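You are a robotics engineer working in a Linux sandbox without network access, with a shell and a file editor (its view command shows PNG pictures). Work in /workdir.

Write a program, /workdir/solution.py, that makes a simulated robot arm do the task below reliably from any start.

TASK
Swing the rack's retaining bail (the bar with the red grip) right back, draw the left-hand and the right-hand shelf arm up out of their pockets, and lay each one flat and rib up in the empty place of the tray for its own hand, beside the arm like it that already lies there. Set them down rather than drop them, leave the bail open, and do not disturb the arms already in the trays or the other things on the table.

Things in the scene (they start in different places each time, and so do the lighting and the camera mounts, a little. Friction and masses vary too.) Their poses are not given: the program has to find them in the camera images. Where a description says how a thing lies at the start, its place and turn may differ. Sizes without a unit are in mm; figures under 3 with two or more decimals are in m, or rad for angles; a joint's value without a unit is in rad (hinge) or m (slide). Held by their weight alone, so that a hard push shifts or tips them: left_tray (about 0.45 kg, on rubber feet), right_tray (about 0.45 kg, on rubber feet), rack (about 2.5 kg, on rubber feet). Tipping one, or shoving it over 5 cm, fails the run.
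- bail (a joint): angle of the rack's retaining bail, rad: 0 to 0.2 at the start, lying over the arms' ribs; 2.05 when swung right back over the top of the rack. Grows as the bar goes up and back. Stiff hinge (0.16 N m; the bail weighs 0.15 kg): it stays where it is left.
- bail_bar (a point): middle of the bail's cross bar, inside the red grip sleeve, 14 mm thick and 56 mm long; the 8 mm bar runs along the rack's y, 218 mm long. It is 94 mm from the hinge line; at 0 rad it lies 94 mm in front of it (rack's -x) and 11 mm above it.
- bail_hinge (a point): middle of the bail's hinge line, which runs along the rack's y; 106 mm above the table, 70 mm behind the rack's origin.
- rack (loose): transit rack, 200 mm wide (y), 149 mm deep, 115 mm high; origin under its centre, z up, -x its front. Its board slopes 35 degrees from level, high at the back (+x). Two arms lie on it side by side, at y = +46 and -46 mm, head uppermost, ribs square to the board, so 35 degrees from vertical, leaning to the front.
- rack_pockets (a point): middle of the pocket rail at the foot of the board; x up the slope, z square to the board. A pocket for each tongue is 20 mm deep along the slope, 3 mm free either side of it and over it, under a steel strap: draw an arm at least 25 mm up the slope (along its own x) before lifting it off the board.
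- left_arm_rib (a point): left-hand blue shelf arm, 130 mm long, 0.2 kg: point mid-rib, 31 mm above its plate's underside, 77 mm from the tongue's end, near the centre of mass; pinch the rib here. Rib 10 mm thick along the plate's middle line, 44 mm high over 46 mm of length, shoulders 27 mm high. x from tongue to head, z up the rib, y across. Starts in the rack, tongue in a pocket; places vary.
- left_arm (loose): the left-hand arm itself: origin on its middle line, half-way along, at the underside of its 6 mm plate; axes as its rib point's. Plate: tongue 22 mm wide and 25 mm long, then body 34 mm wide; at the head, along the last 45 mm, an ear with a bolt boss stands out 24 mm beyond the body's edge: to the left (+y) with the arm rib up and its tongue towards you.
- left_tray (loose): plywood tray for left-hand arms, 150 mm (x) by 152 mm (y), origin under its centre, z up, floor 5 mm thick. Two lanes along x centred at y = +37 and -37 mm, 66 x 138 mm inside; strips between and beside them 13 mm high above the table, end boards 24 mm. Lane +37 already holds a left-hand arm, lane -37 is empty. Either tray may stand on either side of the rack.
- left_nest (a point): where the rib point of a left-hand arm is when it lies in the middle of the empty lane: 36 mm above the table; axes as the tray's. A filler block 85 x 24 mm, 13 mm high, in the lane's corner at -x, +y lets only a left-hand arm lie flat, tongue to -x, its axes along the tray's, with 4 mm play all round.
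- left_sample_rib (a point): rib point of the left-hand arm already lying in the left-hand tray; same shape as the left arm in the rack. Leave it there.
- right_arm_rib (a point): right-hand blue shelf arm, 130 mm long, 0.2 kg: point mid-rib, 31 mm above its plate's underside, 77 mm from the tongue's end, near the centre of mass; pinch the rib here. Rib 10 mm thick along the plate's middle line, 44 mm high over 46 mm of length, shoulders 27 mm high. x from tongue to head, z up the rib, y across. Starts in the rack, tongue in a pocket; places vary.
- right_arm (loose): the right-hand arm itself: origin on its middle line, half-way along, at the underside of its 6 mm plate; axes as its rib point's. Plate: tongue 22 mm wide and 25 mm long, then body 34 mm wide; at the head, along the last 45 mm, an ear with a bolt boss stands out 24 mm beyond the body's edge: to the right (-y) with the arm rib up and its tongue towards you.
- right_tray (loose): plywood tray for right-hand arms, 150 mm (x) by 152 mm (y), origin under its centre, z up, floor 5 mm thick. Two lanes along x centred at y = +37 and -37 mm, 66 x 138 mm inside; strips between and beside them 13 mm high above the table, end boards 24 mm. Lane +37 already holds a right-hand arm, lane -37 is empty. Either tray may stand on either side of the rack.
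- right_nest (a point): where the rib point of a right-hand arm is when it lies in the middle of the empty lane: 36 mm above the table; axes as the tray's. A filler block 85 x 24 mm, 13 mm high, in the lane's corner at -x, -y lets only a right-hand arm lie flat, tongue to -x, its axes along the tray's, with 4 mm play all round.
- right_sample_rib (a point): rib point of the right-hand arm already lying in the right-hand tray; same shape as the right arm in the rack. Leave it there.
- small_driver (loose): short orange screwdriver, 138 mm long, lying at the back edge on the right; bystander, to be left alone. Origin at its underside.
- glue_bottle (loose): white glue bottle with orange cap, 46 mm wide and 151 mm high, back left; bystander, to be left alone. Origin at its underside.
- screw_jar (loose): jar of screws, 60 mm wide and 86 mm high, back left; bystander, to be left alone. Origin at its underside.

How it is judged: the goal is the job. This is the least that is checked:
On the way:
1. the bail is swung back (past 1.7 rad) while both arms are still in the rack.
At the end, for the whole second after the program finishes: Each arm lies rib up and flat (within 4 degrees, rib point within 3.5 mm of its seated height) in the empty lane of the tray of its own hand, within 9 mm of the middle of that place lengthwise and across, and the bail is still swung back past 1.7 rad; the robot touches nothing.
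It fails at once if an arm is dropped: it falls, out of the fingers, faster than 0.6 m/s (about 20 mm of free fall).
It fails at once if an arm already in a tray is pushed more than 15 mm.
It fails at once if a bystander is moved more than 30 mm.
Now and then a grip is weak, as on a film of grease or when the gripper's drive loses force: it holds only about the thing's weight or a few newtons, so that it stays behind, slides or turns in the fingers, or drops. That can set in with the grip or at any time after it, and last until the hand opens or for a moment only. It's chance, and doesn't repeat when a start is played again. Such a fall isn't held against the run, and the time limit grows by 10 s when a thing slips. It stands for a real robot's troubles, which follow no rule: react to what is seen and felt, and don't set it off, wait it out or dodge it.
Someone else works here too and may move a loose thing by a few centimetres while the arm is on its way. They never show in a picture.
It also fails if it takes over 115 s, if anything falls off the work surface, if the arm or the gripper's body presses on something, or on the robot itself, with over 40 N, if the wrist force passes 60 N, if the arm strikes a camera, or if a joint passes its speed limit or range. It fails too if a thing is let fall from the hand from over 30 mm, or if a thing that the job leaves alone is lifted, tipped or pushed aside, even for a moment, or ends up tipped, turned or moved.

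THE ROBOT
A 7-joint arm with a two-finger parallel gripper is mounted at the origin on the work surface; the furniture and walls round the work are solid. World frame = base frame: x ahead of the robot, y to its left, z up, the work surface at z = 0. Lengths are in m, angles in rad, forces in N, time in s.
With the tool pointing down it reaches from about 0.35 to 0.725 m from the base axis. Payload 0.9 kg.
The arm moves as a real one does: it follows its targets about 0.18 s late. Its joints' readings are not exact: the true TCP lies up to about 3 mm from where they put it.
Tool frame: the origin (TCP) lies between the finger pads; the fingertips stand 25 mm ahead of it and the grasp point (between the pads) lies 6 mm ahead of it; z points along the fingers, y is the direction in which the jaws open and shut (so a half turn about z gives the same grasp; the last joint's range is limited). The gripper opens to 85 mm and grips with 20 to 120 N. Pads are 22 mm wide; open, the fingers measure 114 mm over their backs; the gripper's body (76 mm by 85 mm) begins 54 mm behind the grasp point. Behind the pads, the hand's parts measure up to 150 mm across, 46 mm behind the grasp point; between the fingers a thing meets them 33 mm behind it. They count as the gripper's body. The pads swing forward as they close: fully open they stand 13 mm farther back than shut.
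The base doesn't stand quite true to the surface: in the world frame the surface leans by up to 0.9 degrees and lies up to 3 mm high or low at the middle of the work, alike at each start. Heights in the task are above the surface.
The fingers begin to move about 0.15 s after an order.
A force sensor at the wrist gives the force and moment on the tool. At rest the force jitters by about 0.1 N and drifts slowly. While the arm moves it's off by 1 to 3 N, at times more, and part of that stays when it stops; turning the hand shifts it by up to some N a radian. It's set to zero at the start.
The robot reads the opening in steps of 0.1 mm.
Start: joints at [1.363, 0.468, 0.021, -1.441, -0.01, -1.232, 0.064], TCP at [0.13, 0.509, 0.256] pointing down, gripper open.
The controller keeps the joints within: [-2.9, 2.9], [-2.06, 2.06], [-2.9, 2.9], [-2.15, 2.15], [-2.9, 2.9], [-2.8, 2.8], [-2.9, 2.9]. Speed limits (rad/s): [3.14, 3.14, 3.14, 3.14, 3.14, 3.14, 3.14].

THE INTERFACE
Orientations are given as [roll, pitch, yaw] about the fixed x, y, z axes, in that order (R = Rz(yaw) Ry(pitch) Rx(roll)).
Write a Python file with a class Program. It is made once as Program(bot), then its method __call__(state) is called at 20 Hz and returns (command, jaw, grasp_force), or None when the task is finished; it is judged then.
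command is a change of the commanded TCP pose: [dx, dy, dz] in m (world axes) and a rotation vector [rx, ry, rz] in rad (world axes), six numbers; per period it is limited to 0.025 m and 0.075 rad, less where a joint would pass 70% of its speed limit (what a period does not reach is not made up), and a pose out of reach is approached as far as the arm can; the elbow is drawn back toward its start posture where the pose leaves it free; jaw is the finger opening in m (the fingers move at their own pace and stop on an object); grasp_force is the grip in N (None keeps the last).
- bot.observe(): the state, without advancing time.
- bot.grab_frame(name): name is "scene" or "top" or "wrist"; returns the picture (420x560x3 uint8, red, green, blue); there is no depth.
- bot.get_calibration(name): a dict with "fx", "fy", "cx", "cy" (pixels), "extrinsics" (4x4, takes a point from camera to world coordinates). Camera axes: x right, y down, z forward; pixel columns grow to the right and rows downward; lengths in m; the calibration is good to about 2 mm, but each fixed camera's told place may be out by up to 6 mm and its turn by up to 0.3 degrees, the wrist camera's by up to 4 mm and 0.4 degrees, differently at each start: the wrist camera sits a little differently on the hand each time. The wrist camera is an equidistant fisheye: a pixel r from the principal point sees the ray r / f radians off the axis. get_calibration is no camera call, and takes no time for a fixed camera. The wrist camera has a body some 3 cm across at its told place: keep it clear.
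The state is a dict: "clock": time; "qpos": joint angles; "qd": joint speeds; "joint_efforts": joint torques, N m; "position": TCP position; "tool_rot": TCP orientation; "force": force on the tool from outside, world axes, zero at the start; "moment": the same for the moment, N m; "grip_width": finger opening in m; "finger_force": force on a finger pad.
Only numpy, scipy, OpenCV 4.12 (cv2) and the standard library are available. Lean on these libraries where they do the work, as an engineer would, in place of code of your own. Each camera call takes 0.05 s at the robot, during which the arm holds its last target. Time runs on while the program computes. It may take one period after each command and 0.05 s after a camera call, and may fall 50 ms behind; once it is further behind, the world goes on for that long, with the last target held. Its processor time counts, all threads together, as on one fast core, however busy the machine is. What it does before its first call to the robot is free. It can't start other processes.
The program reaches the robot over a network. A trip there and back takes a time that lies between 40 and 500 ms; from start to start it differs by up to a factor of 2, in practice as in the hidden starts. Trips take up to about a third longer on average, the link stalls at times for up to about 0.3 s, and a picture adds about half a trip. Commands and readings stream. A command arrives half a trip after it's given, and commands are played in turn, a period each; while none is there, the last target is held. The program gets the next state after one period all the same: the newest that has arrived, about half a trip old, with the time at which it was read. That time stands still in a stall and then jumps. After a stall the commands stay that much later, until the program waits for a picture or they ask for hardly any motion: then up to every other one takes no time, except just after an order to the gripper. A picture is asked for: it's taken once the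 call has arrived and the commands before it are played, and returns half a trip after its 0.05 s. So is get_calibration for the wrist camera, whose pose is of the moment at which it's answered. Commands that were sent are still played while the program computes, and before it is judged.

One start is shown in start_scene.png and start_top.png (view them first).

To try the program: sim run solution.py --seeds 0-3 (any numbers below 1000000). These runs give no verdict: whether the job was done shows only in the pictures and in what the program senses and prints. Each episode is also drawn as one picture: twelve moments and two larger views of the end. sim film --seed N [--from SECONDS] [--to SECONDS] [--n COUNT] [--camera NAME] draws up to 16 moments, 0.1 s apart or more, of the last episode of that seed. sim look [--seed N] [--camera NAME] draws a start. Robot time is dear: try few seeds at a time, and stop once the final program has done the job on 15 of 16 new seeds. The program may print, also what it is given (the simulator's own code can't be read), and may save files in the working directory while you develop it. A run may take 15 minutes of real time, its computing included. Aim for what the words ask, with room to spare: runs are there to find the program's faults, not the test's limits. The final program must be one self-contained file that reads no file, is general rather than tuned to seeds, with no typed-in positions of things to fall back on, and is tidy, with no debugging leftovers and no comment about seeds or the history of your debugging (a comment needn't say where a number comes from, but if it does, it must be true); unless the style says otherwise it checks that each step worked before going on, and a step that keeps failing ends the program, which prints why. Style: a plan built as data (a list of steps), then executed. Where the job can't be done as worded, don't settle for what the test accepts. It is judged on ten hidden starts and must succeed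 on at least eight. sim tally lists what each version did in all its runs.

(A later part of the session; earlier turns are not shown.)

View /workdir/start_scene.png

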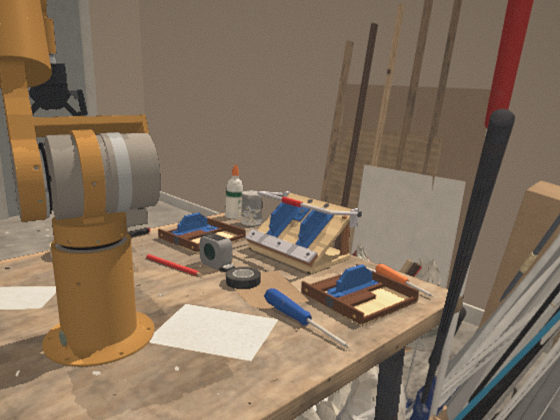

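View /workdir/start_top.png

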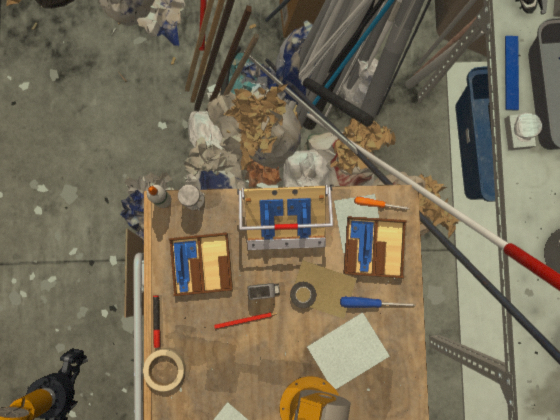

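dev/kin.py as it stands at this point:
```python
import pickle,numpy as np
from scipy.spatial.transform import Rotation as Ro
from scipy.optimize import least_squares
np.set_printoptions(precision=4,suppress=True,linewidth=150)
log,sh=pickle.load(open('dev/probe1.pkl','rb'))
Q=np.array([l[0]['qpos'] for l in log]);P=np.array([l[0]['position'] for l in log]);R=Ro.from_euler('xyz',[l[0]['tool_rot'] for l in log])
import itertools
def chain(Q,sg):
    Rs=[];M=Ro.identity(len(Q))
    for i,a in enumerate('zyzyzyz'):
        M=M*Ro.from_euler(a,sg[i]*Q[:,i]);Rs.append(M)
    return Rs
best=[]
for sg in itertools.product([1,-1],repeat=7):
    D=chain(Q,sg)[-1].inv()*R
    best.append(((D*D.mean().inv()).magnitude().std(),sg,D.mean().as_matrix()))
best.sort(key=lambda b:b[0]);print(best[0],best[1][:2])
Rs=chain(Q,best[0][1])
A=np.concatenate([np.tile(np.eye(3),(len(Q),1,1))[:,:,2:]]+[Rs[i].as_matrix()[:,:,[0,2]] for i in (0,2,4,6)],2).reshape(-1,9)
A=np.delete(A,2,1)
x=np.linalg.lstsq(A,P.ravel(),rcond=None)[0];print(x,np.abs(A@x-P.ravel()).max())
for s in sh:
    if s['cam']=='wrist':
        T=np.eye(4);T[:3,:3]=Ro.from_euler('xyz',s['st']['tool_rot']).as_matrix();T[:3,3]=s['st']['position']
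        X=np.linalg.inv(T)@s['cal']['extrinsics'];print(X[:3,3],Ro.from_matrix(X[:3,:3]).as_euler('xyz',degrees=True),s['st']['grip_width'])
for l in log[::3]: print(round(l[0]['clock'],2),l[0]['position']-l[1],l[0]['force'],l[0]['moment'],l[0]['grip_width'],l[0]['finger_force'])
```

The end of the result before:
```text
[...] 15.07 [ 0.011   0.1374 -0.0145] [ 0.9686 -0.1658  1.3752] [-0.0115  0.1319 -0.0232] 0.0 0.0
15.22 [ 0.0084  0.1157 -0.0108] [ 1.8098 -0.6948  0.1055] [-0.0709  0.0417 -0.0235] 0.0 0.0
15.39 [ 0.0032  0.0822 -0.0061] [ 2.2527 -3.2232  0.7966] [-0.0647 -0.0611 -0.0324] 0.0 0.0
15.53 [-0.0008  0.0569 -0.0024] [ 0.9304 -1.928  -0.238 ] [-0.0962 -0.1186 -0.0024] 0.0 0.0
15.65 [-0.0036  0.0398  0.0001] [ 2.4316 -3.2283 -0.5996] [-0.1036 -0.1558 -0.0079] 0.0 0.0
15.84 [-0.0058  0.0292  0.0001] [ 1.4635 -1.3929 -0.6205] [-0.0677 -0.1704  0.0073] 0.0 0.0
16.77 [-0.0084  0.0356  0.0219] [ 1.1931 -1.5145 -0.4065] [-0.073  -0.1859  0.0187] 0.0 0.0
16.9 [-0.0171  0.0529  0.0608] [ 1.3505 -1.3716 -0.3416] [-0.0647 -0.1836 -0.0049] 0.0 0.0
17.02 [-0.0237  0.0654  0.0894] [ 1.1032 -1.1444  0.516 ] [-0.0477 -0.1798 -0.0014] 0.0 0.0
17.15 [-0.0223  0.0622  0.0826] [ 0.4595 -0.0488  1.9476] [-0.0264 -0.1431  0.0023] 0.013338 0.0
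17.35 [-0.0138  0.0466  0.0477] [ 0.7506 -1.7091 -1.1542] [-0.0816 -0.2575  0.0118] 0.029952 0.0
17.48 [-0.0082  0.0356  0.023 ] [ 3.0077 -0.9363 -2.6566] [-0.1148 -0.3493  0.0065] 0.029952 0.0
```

```bash
cd /workdir && cat >> dev/kin.py <<'E'
print('----')
names=['z0']+[f'{a}{i+1}' for i in range(7) for a in ('xy' if i%2==0 else 'xz')]+['z7']
cols=[np.tile([0,0,1.],(len(Q),1))]
names=['z0']
for i,a in [(0,0),(0,1),(1,0),(1,2),(2,0),(2,1),(3,0),(3,2),(4,0),(4,1),(5,0),(5,2),(6,0),(6,1)]:
    cols.append(Rs[i].as_matrix()[:,:,a]);names.append('xyz'[a]+str(i+1))
A=np.stack(cols,2).reshape(-1,len(cols))
x=np.linalg.lstsq(A,P.ravel(),rcond=None)[0];print(dict(zip(names,x.round(4).tolist())),np.abs(A@x-P.ravel()).max())
E
python3 dev/kin.py | tail -1
```

```text
{'z0': 0.2548, 'x1': 0.0, 'y1': 0.0707, 'x2': -0.0, 'z2': 0.4409, 'x3': 0.0, 'y3': -0.0562, 'x4': -0.0, 'z4': 0.3431, 'x5': -0.0, 'y5': -0.0437, 'x6': -0.0, 'z6': 0.2773, 'x7': 0.0, 'y7': -0.0} 1.1102230246251565e-15
```

```bash
cd /workdir && for s in 8 9 10 11 12 13 14 15 16 17 18 19 20 21 22 23; do sim look --seed $s --camera top >/dev/null; done; cat > dev/col.py <<'E'
import pickle,cv2,numpy as np
log,sh=pickle.load(open('dev/probe1.pkl','rb'))
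def f(im):
    im=im.astype(np.float32);R,G,B=im[...,0],im[...,1],im[...,2]
    a=(R-G)/(R+G+8);b=(B-R)/(B+R+8)
    return [im[...,::-1].astype(np.uint8),cv2.applyColorMap(np.clip(a/.5*255,0,255).astype(np.uint8),cv2.COLORMAP_TURBO),cv2.applyColorMap(np.clip((b+.6)/1.2*255,0,255).astype(np.uint8),cv2.COLORMAP_TURBO)]
w=[s['im'] for s in sh if s['cam']=='wrist']
cv2.imwrite('/tmp/a.png',np.vstack([np.hstack(f(w[i])) for i in (1,3,7)]))
ims=[cv2.imread(f'pics/look_{i}.png')[160:310,135:435,::-1] for i in list(range(1,9))+list(range(11,27))]
rows=[np.hstack(f(i)[:2]) for i in ims]
cv2.imwrite('/tmp/b.png',np.vstack([np.hstack(rows[i:i+3]) for i in range(0,24,3)]))
E
python3 dev/col.py
```

View /tmp/a.png

View /tmp/b.png

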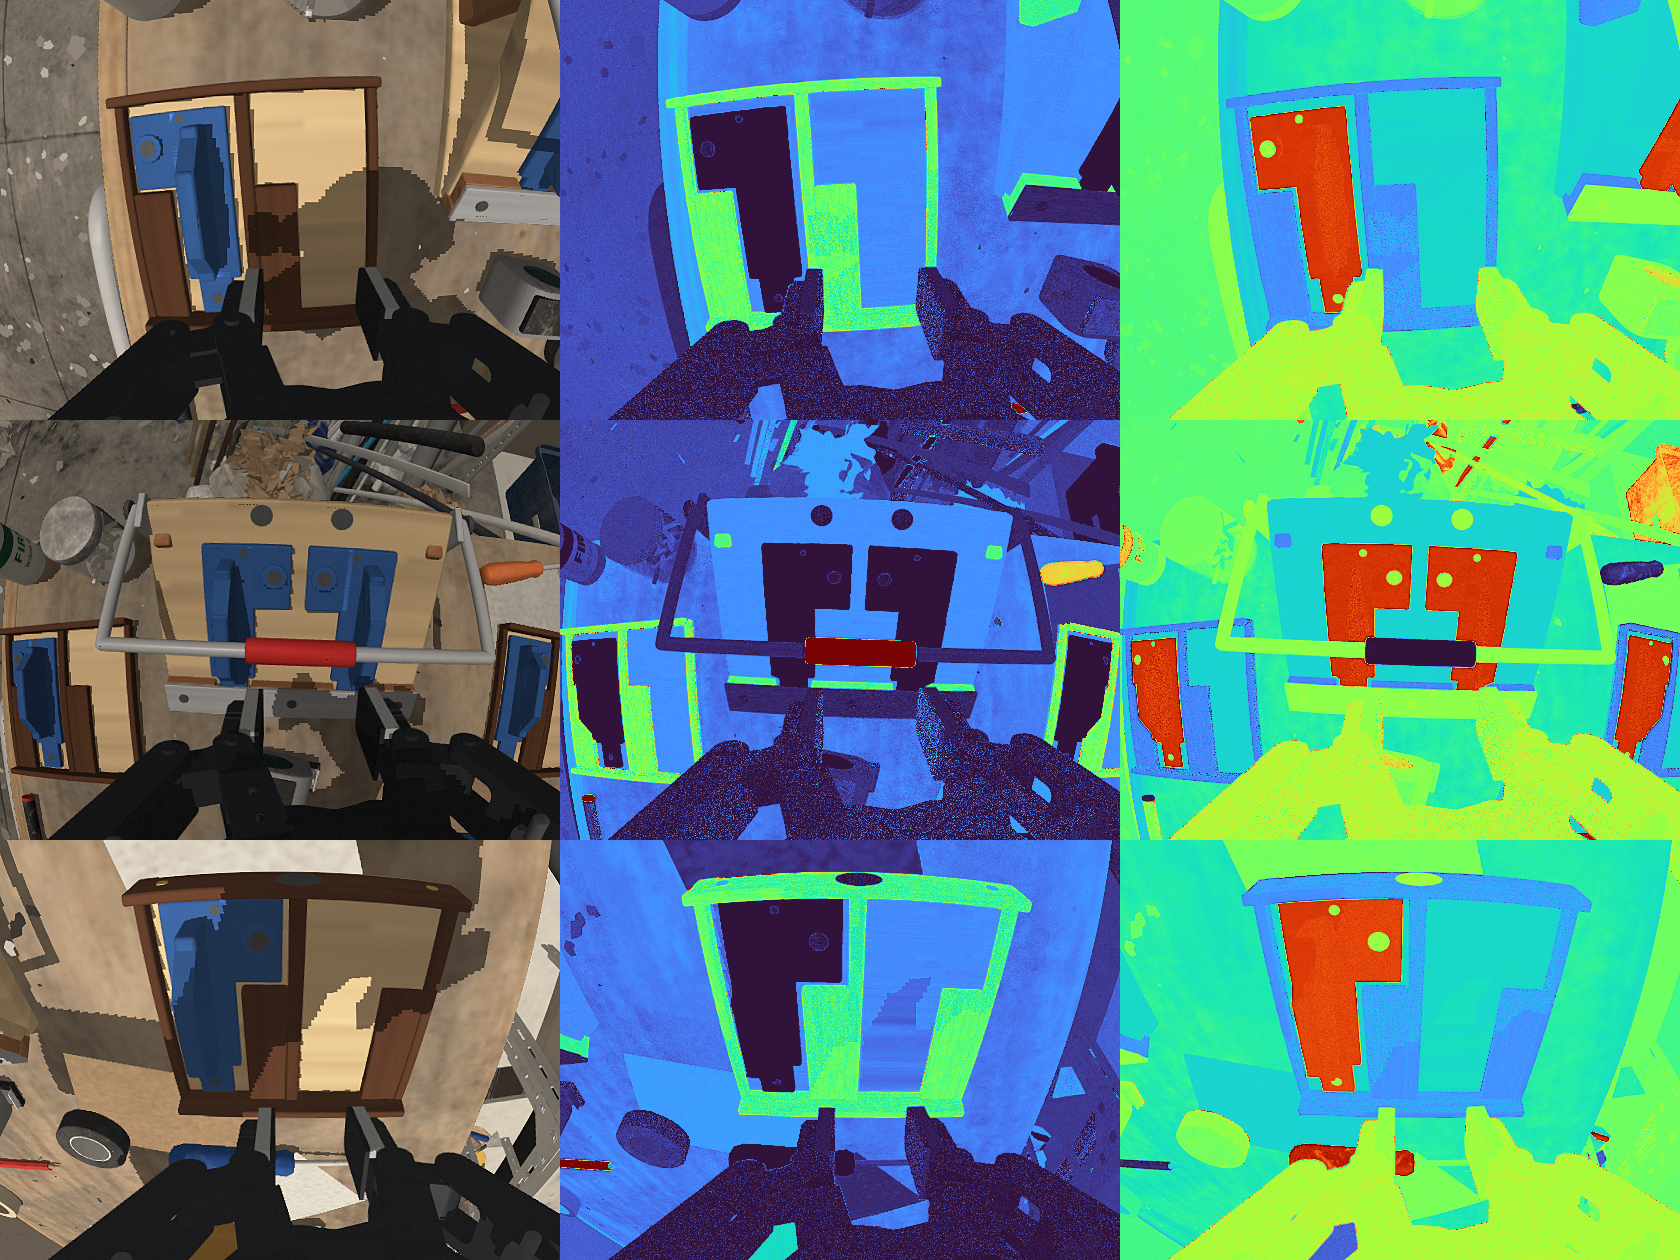

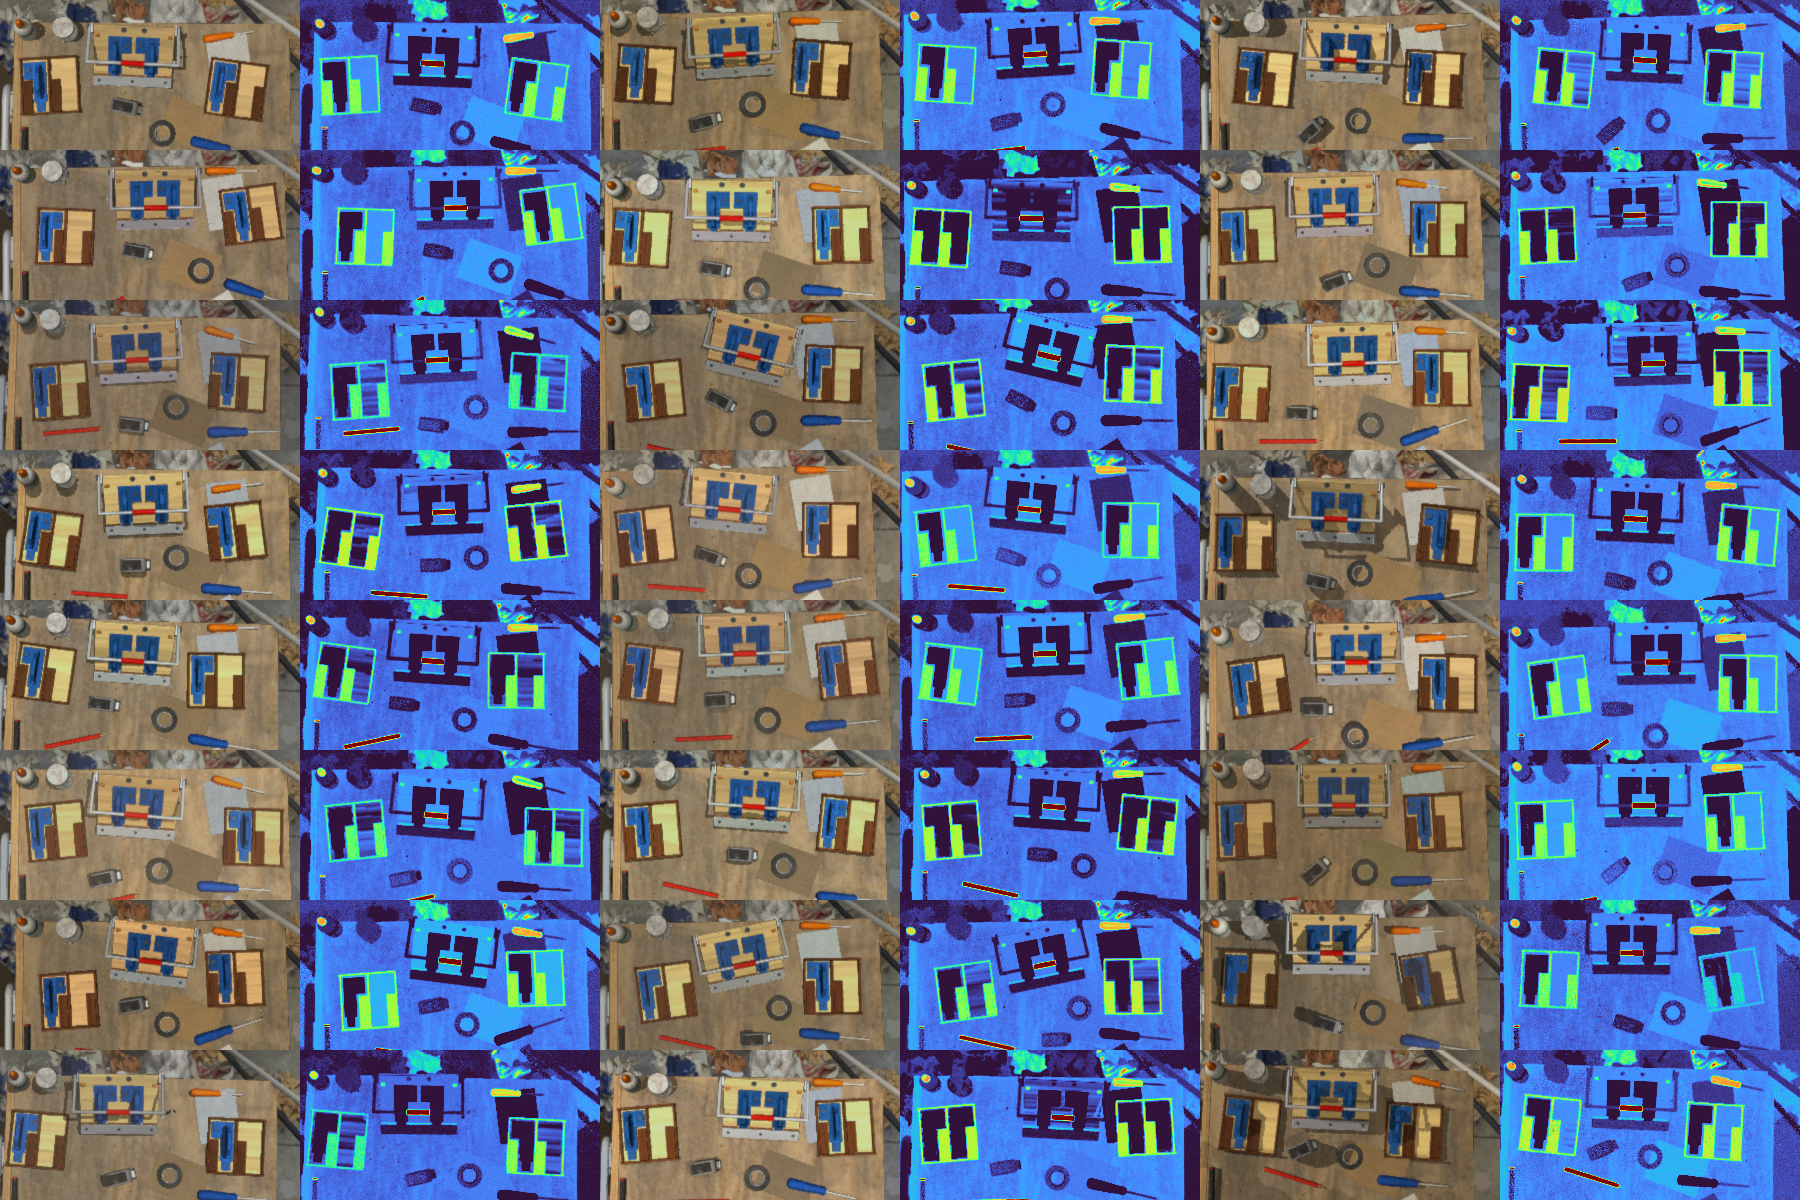

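```bash
cd /workdir && python3 -c "
import pickle,cv2,numpy as np
log,sh=pickle.load(open('dev/probe1.pkl','rb'))
w=[s['im'][...,::-1] for s in sh if s['cam']=='wrist']
g=lambda a:(255*(a/255.)**.55).astype(np.uint8)
z=lambda a,k:cv2.resize(g(a),None,fx=k,fy=k,interpolation=cv2.INTER_NEAREST)
cv2.imwrite('/tmp/a.png',np.vstack([z(w[0][255:385,140:500],5),z(w[7][255:385,140:500],5)]))
"
```

View /tmp/a.png

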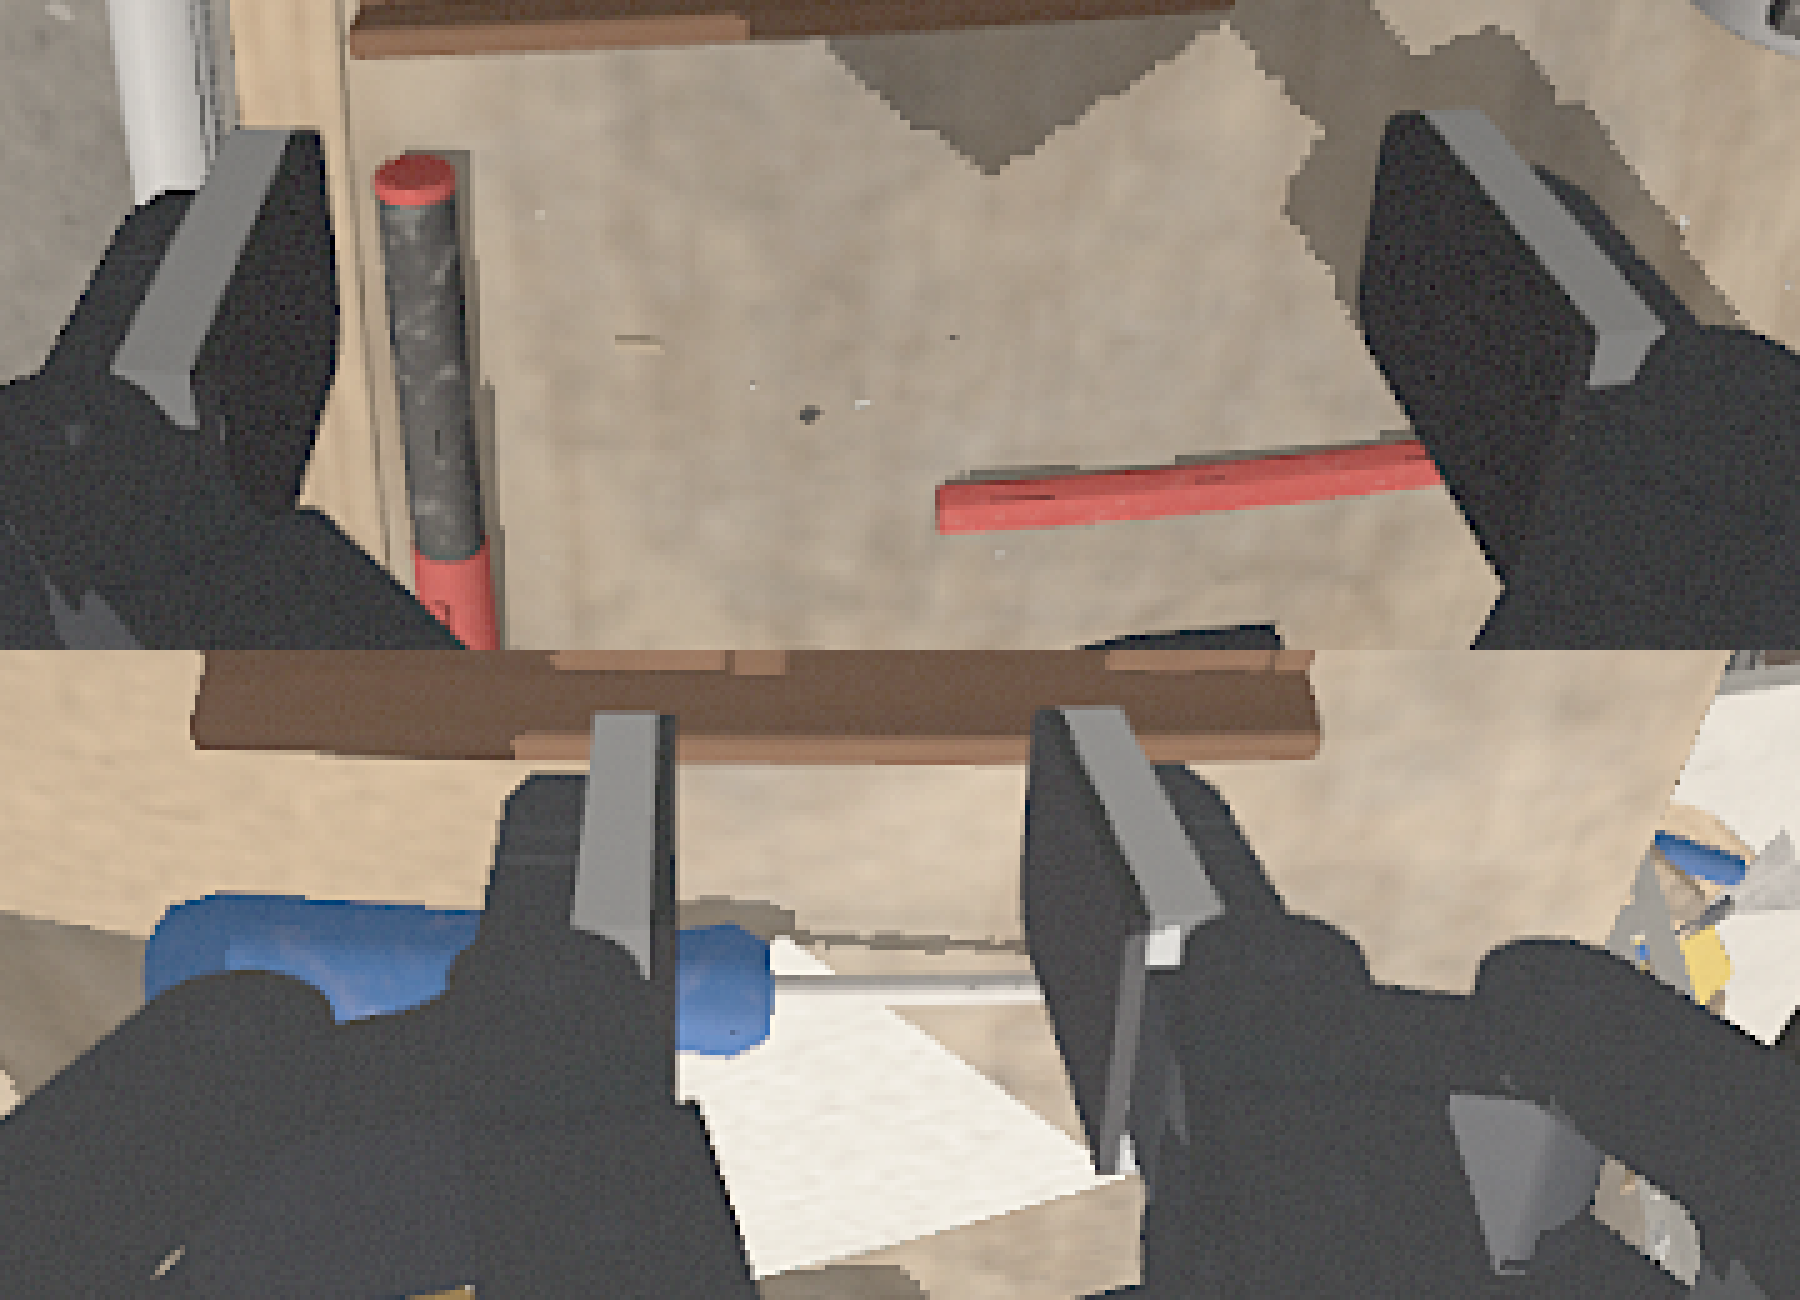

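```bash
cd /workdir && cat > dev/a_vision.py <<'E'
"""Open the rack's bail and move both shelf arms into the trays of their own hand.

Things are found by fitting solid models to the pictures: a template search gives a
rough pose and an outline fit refines it.  The job itself is the list PLAN, which
Program executes; a step that fails names the step to go back to.
"""
import itertools
from collections import Counter, namedtuple

import cv2
import numpy as np
from scipy.optimize import least_squares
from scipy.spatial import ConvexHull
from scipy.spatial.transform import Rotation

MM = 1e-3
DEG = np.pi / 180
UP = np.array([0.0, 0.0, 1.0])


# ---------------------------------------------------------------- poses (4x4)

def pose(position=(0, 0, 0), rotvec=(0, 0, 0)):
    T = np.eye(4)
    T[:3, :3] = cv2.Rodrigues(np.array(rotvec, float))[0]
    T[:3, 3] = position
    return T


def shift(x=0.0, y=0.0, z=0.0):
    return pose((x, y, z))


def pitch_up(angle):
    """Turn about y that raises the x axis."""
    return pose(rotvec=(0, -angle, 0))


def yaw(angle):
    return pose(rotvec=(0, 0, angle))


inv = np.linalg.inv
norm = np.linalg.norm


def apply(T, points):
    return np.asarray(points) @ T[:3, :3].T + T[:3, 3]


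def difference(A, B):
    """Translation and rotation vector that take A to B, in the axes they are given in."""
    return B[:3, 3] - A[:3, 3], Rotation.from_matrix(B[:3, :3] @ A[:3, :3].T).as_rotvec()


def heading(T):
    return np.arctan2(T[1, 0], T[0, 0])


def slope(T):
    """Elevation of the x axis."""
    return np.arcsin(T[2, 0])


# ---------------------------------------------------------------- solid models

BLUE, BROWN, RED, STEEL, PAD, WOOD, HAND, NOTHING = range(8)
TRACED = (BLUE, BROWN, RED, STEEL, PAD)     # colours whose outlines are fitted


class Shape:
    """A rigid union of convex parts, each given as (colour, corners in mm)."""

    def __init__(self, parts, spacing=3.0):
        planes, self.starts, samples = [], [], []
        for colour, corners in parts:
            hull = ConvexHull(np.array(corners, float) * MM)
            self.starts.append(sum(map(len, planes)))
            planes.append(np.unique(hull.equations.round(7) + 0.0, axis=0))
            if colour in TRACED:
                samples += [(colour, *s) for s in self._edge_samples(hull, spacing * MM)]
        self.planes = np.vstack(planes).astype(np.float32)
        self.colours = np.array([colour for colour, _ in parts])
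        self.corners = np.vstack([corners for _, corners in parts]) * MM
        self.samples = [np.array(column) for column in zip(*samples)]

    @staticmethod
    def _edge_samples(hull, spacing):
        """Points along the hull's creases: place, direction and the two faces' normals."""
        for i, neighbours in enumerate(hull.neighbors):
            for j in neighbours[neighbours > i]:
                n1, n2 = hull.equations[[i, j], :3]
                if n1 @ n2 < 0.999:
                    a, b = hull.points[np.intersect1d(hull.simplices[i], hull.simplices[j])]
                    count = int(norm(b - a) / spacing)
                    for k in range(count):
                        yield a + (b - a) * (k + 0.5) / count, (b - a) / norm(b - a), n1, n2

    def cast(self, origin, rays):
        """Distance and colour of the first hit along each ray, in the shape's own frame."""
        along = self.planes[:, :3] @ rays.T.astype(np.float32)
        along[along == 0] = 1e-9
        t = -(self.planes[:, :3] @ origin + self.planes[:, 3]).astype(np.float32)[:, None] / along
        enter = np.maximum.reduceat(np.where(along < 0, t, 0), self.starts)
        leave = np.minimum.reduceat(np.where(along > 0, t, np.inf), self.starts)
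        enter[enter >= leave] = np.inf
        return enter.min(0), self.colours[enter.argmin(0)]


def box(xs, ys, zs):
    return np.array(list(itertools.product(xs, ys, zs)), float)


def rod(a, b, radius):
    a, b = np.array(a, float), np.array(b, float)
    u, v = np.linalg.svd((b - a)[None])[2][1:]
    turns = np.arange(12)[:, None] * np.pi / 6
    ring = 1.02 * radius * (np.cos(turns) * u + np.sin(turns) * v)
    return np.vstack([a + ring, b + ring])


SIDE = {"left": 1, "right": -1}             # side on which an arm has its ear
BOARD_SLOPE = 35 * DEG
BOARD = shift(-0.0071, 0, 0.0573) @ pitch_up(BOARD_SLOPE)   # in the rack: between the seated arms
HINGE = shift(0.070, 0, 0.106)              # in the rack
BAR = np.array([-0.094, 0, 0.011])          # in the bail's frame
BAIL_OPEN = 2.05
SLEEVE = 0.014
RIB = 0.010


def arm_shape(side):
    rib = [(-34, 6), (-34, 27), (-11, 44), (35, 44), (53, 27), (53, 6)]
    return Shape([(BLUE, box((-65, -39), (-11, 11), (0, 6))),
                  (BLUE, box((-40, 65), (-17, 17), (0, 6))),
                  (BLUE, box((20, 65), (16 * side, 41 * side), (0, 6))),
                  (BLUE, [(x, y, z) for x, z in rib for y in (-5, 5)])])


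def tray_shape(side):
    parts = [(WOOD, box((-74, 74), (-75, 75), (1, 5)))]
    parts += [(BROWN, box((69 * s, 75 * s), (-76, 76), (5, 24))) for s in (1, -1)]
    parts += [(BROWN, box((-69, 69), ys, (5, 13))) for ys in ((-76, -70), (-4, 4), (70, 76))]
    parts += [(BROWN, box((-69, 16), (lane + 9 * side, lane + 33 * side), (5, 13)))
              for lane in (37, -37)]
    return Shape(parts, spacing=4.0)


def rack_shape():
    def on_board(*extent):
        return apply(BOARD, box(*extent) * MM) / MM
    return Shape([(WOOD, on_board((-72, 96), (-100, 100), (-9, 0))),
                  (STEEL, on_board((-71, -47), (-100, 100), (9, 11)))], spacing=5.0)


def bail_shape():
    x, _, z = BAR / MM
    parts = [(RED, rod((x, -28, z), (x, 28, z), 7)), (STEEL, rod((x, -109, z), (x, 109, z), 4))]
    parts += [(STEEL, rod((0, y, 0), (x, y, z), 4)) for y in (109, -109)]
    return Shape(parts, spacing=4.0)


def finger_shape():
    """One finger: origin at the middle of its pad's tip edge, y away from the other finger."""
    return Shape([(PAD, box((-11, 11), (0, 1.3), (-37.5, 0))),
                  (WOOD, box((-11, 11), (1.3, 7.5), (-37.5, 0))),
                  (HAND, box((-8, 8), (7.5, 16), (-37.5, -4))),
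                  (HAND, np.vstack([box((-15, 15), (3, 26), (-38, -50)),
                                    box((-20, 20), (-20, 62), (-85, -100))]))], spacing=1.5)


ARM = {hand: arm_shape(side) for hand, side in SIDE.items()}
TRAY = {hand: tray_shape(side) for hand, side in SIDE.items()}
RACK, BAIL, FINGER = rack_shape(), bail_shape(), finger_shape()


def lane(hand, y):
    """Pose, in its tray, of an arm lying in the middle of the lane centred at y."""
    return shift(0, y - 0.012 * SIDE[hand], 0.005)


def nest(hand):
    return lane(hand, -0.037)


def bail_pose(rack, angle):
    return rack @ HINGE @ pitch_up(-angle)


def tray_solids(hand, T):
    return [(TRAY[hand], T), (ARM[hand], T @ lane(hand, 0.037))]


def rack_solids(T, angle):
    return [(RACK, T), (BAIL, bail_pose(T, angle))]


def finger_solids(tool, opening):
    tip = 0.025 - 0.0572 + np.sqrt(0.0575 ** 2 - (opening / 2 - 0.0055) ** 2)
    return [(FINGER, tool @ yaw(turn) @ shift(0, opening / 2, tip)) for turn in (0, np.pi)]


# ---------------------------------------------------------------- vision

class View:
    """A picture with its camera model, reduced to one membership map per traced colour."""

    def __init__(self, image, calibration, camera, fisheye):
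        self.camera, self.fisheye = camera, fisheye
        self.focal = np.array([calibration["fx"], calibration["fy"]])
        self.centre = np.array([calibration["cx"], calibration["cy"]])
        r, g, b = cv2.split(cv2.GaussianBlur(image.astype(np.float32), (3, 3), 0.6))
        # Colour ratios are blind to shadows.
        blueness, redness = (b - r) / (b + r + 8), (r - g) / (r + g + 8)
        ramps = {BLUE: (blueness, 0.0, 0.35), BROWN: (redness, 0.08, 0.27),
                 RED: (redness, 0.25, 0.55), STEEL: (blueness, -0.3, 0.0),
                 PAD: (np.maximum(np.maximum(r, g), b), 70, 20)}
        self.maps = {colour: np.clip((value - zero) / (one - zero), 0, 1)
                     for colour, (value, zero, one) in ramps.items()}

    def project(self, points):
        p = (points - self.camera[:3, 3]) @ self.camera[:3, :3]
        if self.fisheye:
            radius = np.hypot(p[..., 0], p[..., 1]) + 1e-12
            scale = np.arctan2(radius, p[..., 2]) / radius
        else:
            scale = 1 / p[..., 2]
        return p[..., :2] * scale[..., None] * self.focal + self.centre

    def read(self, colour, pixels):
        """The colour's map at a grid of pixels; NaN outside the picture."""
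        return cv2.remap(self.maps[colour], pixels.astype(np.float32), None, cv2.INTER_LINEAR,
                         borderMode=cv2.BORDER_CONSTANT, borderValue=np.nan)

    def cast(self, solids, points):
        """Distance to, and colour of, what the solids show in the direction of each point."""
        rays = points - self.camera[:3, 3]
        rays = rays / norm(rays, axis=1, keepdims=True)
        depth, colour = np.full(len(rays), np.inf), np.full(len(rays), NOTHING)
        for shape, T in solids:
            d, c = shape.cast(apply(inv(T), self.camera[:3, 3]), rays @ T[:3, :3])
            colour = np.where(d < depth, c, colour)
            depth = np.minimum(d, depth)
        return depth, colour

    def outline(self, shape, T, scene):
        """Visible colour borders of a solid: own-frame points, outward pixel normals, colours."""
        colour, local, direction, n1, n2 = shape.samples
        sight = local - apply(inv(T), self.camera[:3, 3])
        rim = (sight * n1).sum(1) * (sight * n2).sum(1) < 0
        colour, local, direction, sight = colour[rim], local[rim], direction[rim], sight[rim]
        out = np.cross(sight, direction)
        out *= (np.sign((out * (n1 + n2)[rim]).sum(1)) / norm(out, axis=1))[:, None]
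        distance = norm(sight, axis=1)
        out *= (distance / self.focal[0])[:, None]
        inner, outer = apply(T, local - 0.5 * out), apply(T, local + 2.5 * out)
        depth, seen = (a.reshape(2, -1) for a in self.cast(scene, np.vstack([inner, outer])))
        pixels = self.project(apply(T, local))
        tangent = self.project(apply(T, local + 1e-4 * direction)) - pixels
        normal = tangent[:, ::-1] * (1, -1) / norm(tangent, axis=1, keepdims=True)
        normal *= np.sign((normal * (self.project(outer) - pixels)).sum(1))[:, None]
        keep = ((seen[0] == colour) & (seen[1] != colour) & (depth.min(0) > distance - 0.006)
                & np.all((pixels > 4) & (pixels < np.array(self.maps[BLUE].shape[::-1]) - 5), 1))
        keep &= (colour != STEEL) | ~np.isin(seen[1], (BLUE, PAD, HAND))
        return local[keep], normal[keep], colour[keep]

    def find_borders(self, pixels, normals, colours, reach):
        """Offset along each normal to the nearby place where its colour ends; NaN if none."""
        steps = np.arange(-reach - 2, reach + 3)
        grid = pixels[:, None] + steps[:, None] * normals[:, None]
        profile = np.zeros(grid.shape[:2])
        for colour in set(colours):
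            chosen = colours == colour
            sideways = normals[chosen, None, ::-1] * (1, -1)
            profile[chosen] = np.mean([self.read(colour, grid[chosen] + k * sideways)
                                       for k in (-1, 0, 1)], axis=0)
        fall = np.nan_to_num(profile[:, :-2] - profile[:, 2:])
        before, here, after = fall[:, :-2], fall[:, 1:-1], fall[:, 2:]
        peak = (here >= before) & (here > after) & (here > 0.15)
        merit = peak * np.minimum(here, 0.5) * np.exp(-0.5 * (steps[2:-2] / reach) ** 2)
        best = np.arange(len(pixels)), merit.argmax(1)
        curve = np.minimum(before[best] - 2 * here[best] + after[best], -1e-6)
        offset = best[1] - reach + 0.5 * (before[best] - after[best]) / curve
        return np.where(peak[best], offset, np.nan)


Fit = namedtuple("Fit", "x support count")


def fit_outline(view, build, start, spread, others=(), reaches=(12, 6, 3, 2)):
    """Fit the parameters x of the solids build(x) to the picture.

    x is expected within `spread` of zero; `others` only hide things.  The support is the
    share of the visible outline that ends up on a border in the picture.
    """
    x, spread = np.append(start, 0.0), np.append(spread, 0.4)   # last: colour bleed in pixels

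    def pixels_at(x):
        return view.project(np.vstack([apply(T, p) for (_, T), p in zip(build(x[:-1]), points)]))

    def misses(x):
        return ((pixels_at(x) - borders) * normals).sum(1)[found] + x[-1]

    def residuals(x):
        miss = misses(x)
        return np.append(miss / np.sqrt(1 + (2 * miss / reach) ** 2), x / spread)

    for reach in reaches:
        solids = build(x[:-1])
        points, normals, colours = zip(*(view.outline(*s, solids + list(others)) for s in solids))
        normals, colours = np.vstack(normals), np.concatenate(colours)
        if len(colours) < 12:
            return Fit(x[:-1], 0.0, 0)
        pixels = pixels_at(x)
        offsets = view.find_borders(pixels, normals, colours, reach)
        found = np.isfinite(offsets)
        borders = pixels + offsets[:, None] * normals
        x = least_squares(residuals, x, x_scale=spread, max_nfev=6, ftol=1e-3).x
    count = int((abs(misses(x)) < 1.3).sum())
    return Fit(x[:-1], count / len(colours), count)


def nudged(T, x):
    return T @ pose(x[:3], x[3:6])


def search(view, solids, plane, size, span, turns, cell, hiding=()):
    """Slide and turn the solids in a plane until they match the picture.

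    The solids lie within `size` of the plane's origin and move by up to `span`.
    Returns the match (up to 1) and the motion, which is applied on the left of a pose.
    """
    def grid(half):
        n = round(half / cell)
        y, x = np.mgrid[-n:n + 1, -n:n + 1] * cell
        return apply(plane, np.dstack([x, y, 0 * x]))

    def colours_on(points, shown):
        return view.cast(shown, points.reshape(-1, 3))[1].reshape(points.shape[:2])

    field = grid(size + span)
    pixels = view.project(field)
    picture = np.nan_to_num(np.dstack([view.read(c, pixels) for c in (BLUE, BROWN)]))
    if hiding:
        picture[colours_on(field, hiding) != NOTHING] = 0
    seen = colours_on(grid(size), solids)
    template = np.dstack([seen == BLUE, np.isin(seen, (BROWN, RED))]).astype(np.float32)
    picture, template = (cv2.GaussianBlur(a, (0, 0), 1.0) for a in (picture, template))
    picture -= picture.mean((0, 1)) - 0.01 * (np.indices(picture.shape).sum(0) % 2)
    middle = (len(template) - 1) / 2
    matches = []
    for turn in turns:
        warp = cv2.getRotationMatrix2D((middle, middle), -turn / DEG, 1)
        scores = cv2.matchTemplate(picture, cv2.warpAffine(template, warp, seen.shape),
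                                   cv2.TM_CCOEFF_NORMED)
        _, score, _, corner = cv2.minMaxLoc(scores)
        matches.append((score, turn, *((np.array(corner) - (len(scores) - 1) / 2) * cell)))
    score, turn, x, y = max(matches)
    return score, plane @ shift(x, y) @ yaw(turn) @ inv(plane)
E
cat > dev/util.py <<'E'
import sys,pickle,time
sys.path.insert(0,'/workdir/dev')
from a_vision import *
np.set_printoptions(precision=2,suppress=True,linewidth=170)
def toolpose(st):
    T=np.eye(4);T[:3,:3]=Rotation.from_euler('xyz',st['tool_rot']).as_matrix();T[:3,3]=st['position'];return T
def show(T): return np.r_[T[:3,3]*1000,Rotation.from_matrix(T[:3,:3]).as_euler('xyz',degrees=True)]
def overlay(im,view,solids,others=(),k=3):
    o=cv2.resize(np.ascontiguousarray(im[...,::-1]),None,fx=k,fy=k,interpolation=cv2.INTER_CUBIC)
    o=(255*(o/255.)**.7).astype(np.uint8)
    for s,T in solids:
        p,n,c=view.outline(s,T,list(solids)+list(others))
        if not len(p): continue
        px=view.project(apply(T,p)); off=view.find_borders(px,n,c,3)
        for q,f in zip(px,off):
            cv2.circle(o,tuple(np.round((q+.5)*k-.5).astype(int).tolist()),2,(0,255,0) if abs(f)<1.3 else (0,0,255) if np.isnan(f) else (0,255,255),-1)
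    return o
E
cat > dev/t1.py <<'E'
from util import *
log,sh=pickle.load(open('dev/probe1.pkl','rb'))
W=[s for s in sh if s['cam']=='wrist'];outs=[]
for s in W:
    tool=toolpose(s['st']);v=View(s['im'],s['cal'],s['cal']['extrinsics'],True);w=s['st']['grip_width']
    t=time.time()
    b=lambda x:finger_solids(tool@shift(*x),w)
    f=fit_outline(v,b,np.zeros(3),[.003]*3);print(w,f.x*1000,f.support,f.count,time.time()-t)
    outs.append(overlay(s['im'],v,b(f.x))[750:1150,400:1400])
cv2.imwrite('/tmp/a.png',np.vstack([np.hstack(outs[i:i+2]) for i in range(0,8,2)]))
E
python3 dev/t1.py
```

View /tmp/a.png

```text
0.084942 [-2.68  1.92 -1.61] 0.8260869565217391 114 0.02775287628173828
0.040014 [-2.62  1.86 -2.15] 0.9393939393939394 93 0.013824701309204102
0.040014 [-2.23  1.76 -2.33] 0.9292929292929293 92 0.015401124954223633
0.040014 [-2.64  1.77 -1.84] 0.9292929292929293 92 0.013944149017333984
0.020007 [-2.23  1.71 -3.54] 0.922077922077922 71 0.013654232025146484
0.009944999999999999 [-1.63  1.67 -2.05] 0.8484848484848485 56 0.01420283317565918
0.0 [ 0.31  1.31 -0.  ] 0.6 15 0.013694524765014648
0.029952 [-2.09  1.73 -2.66] 0.9113924050632911 72 0.013534784317016602
```

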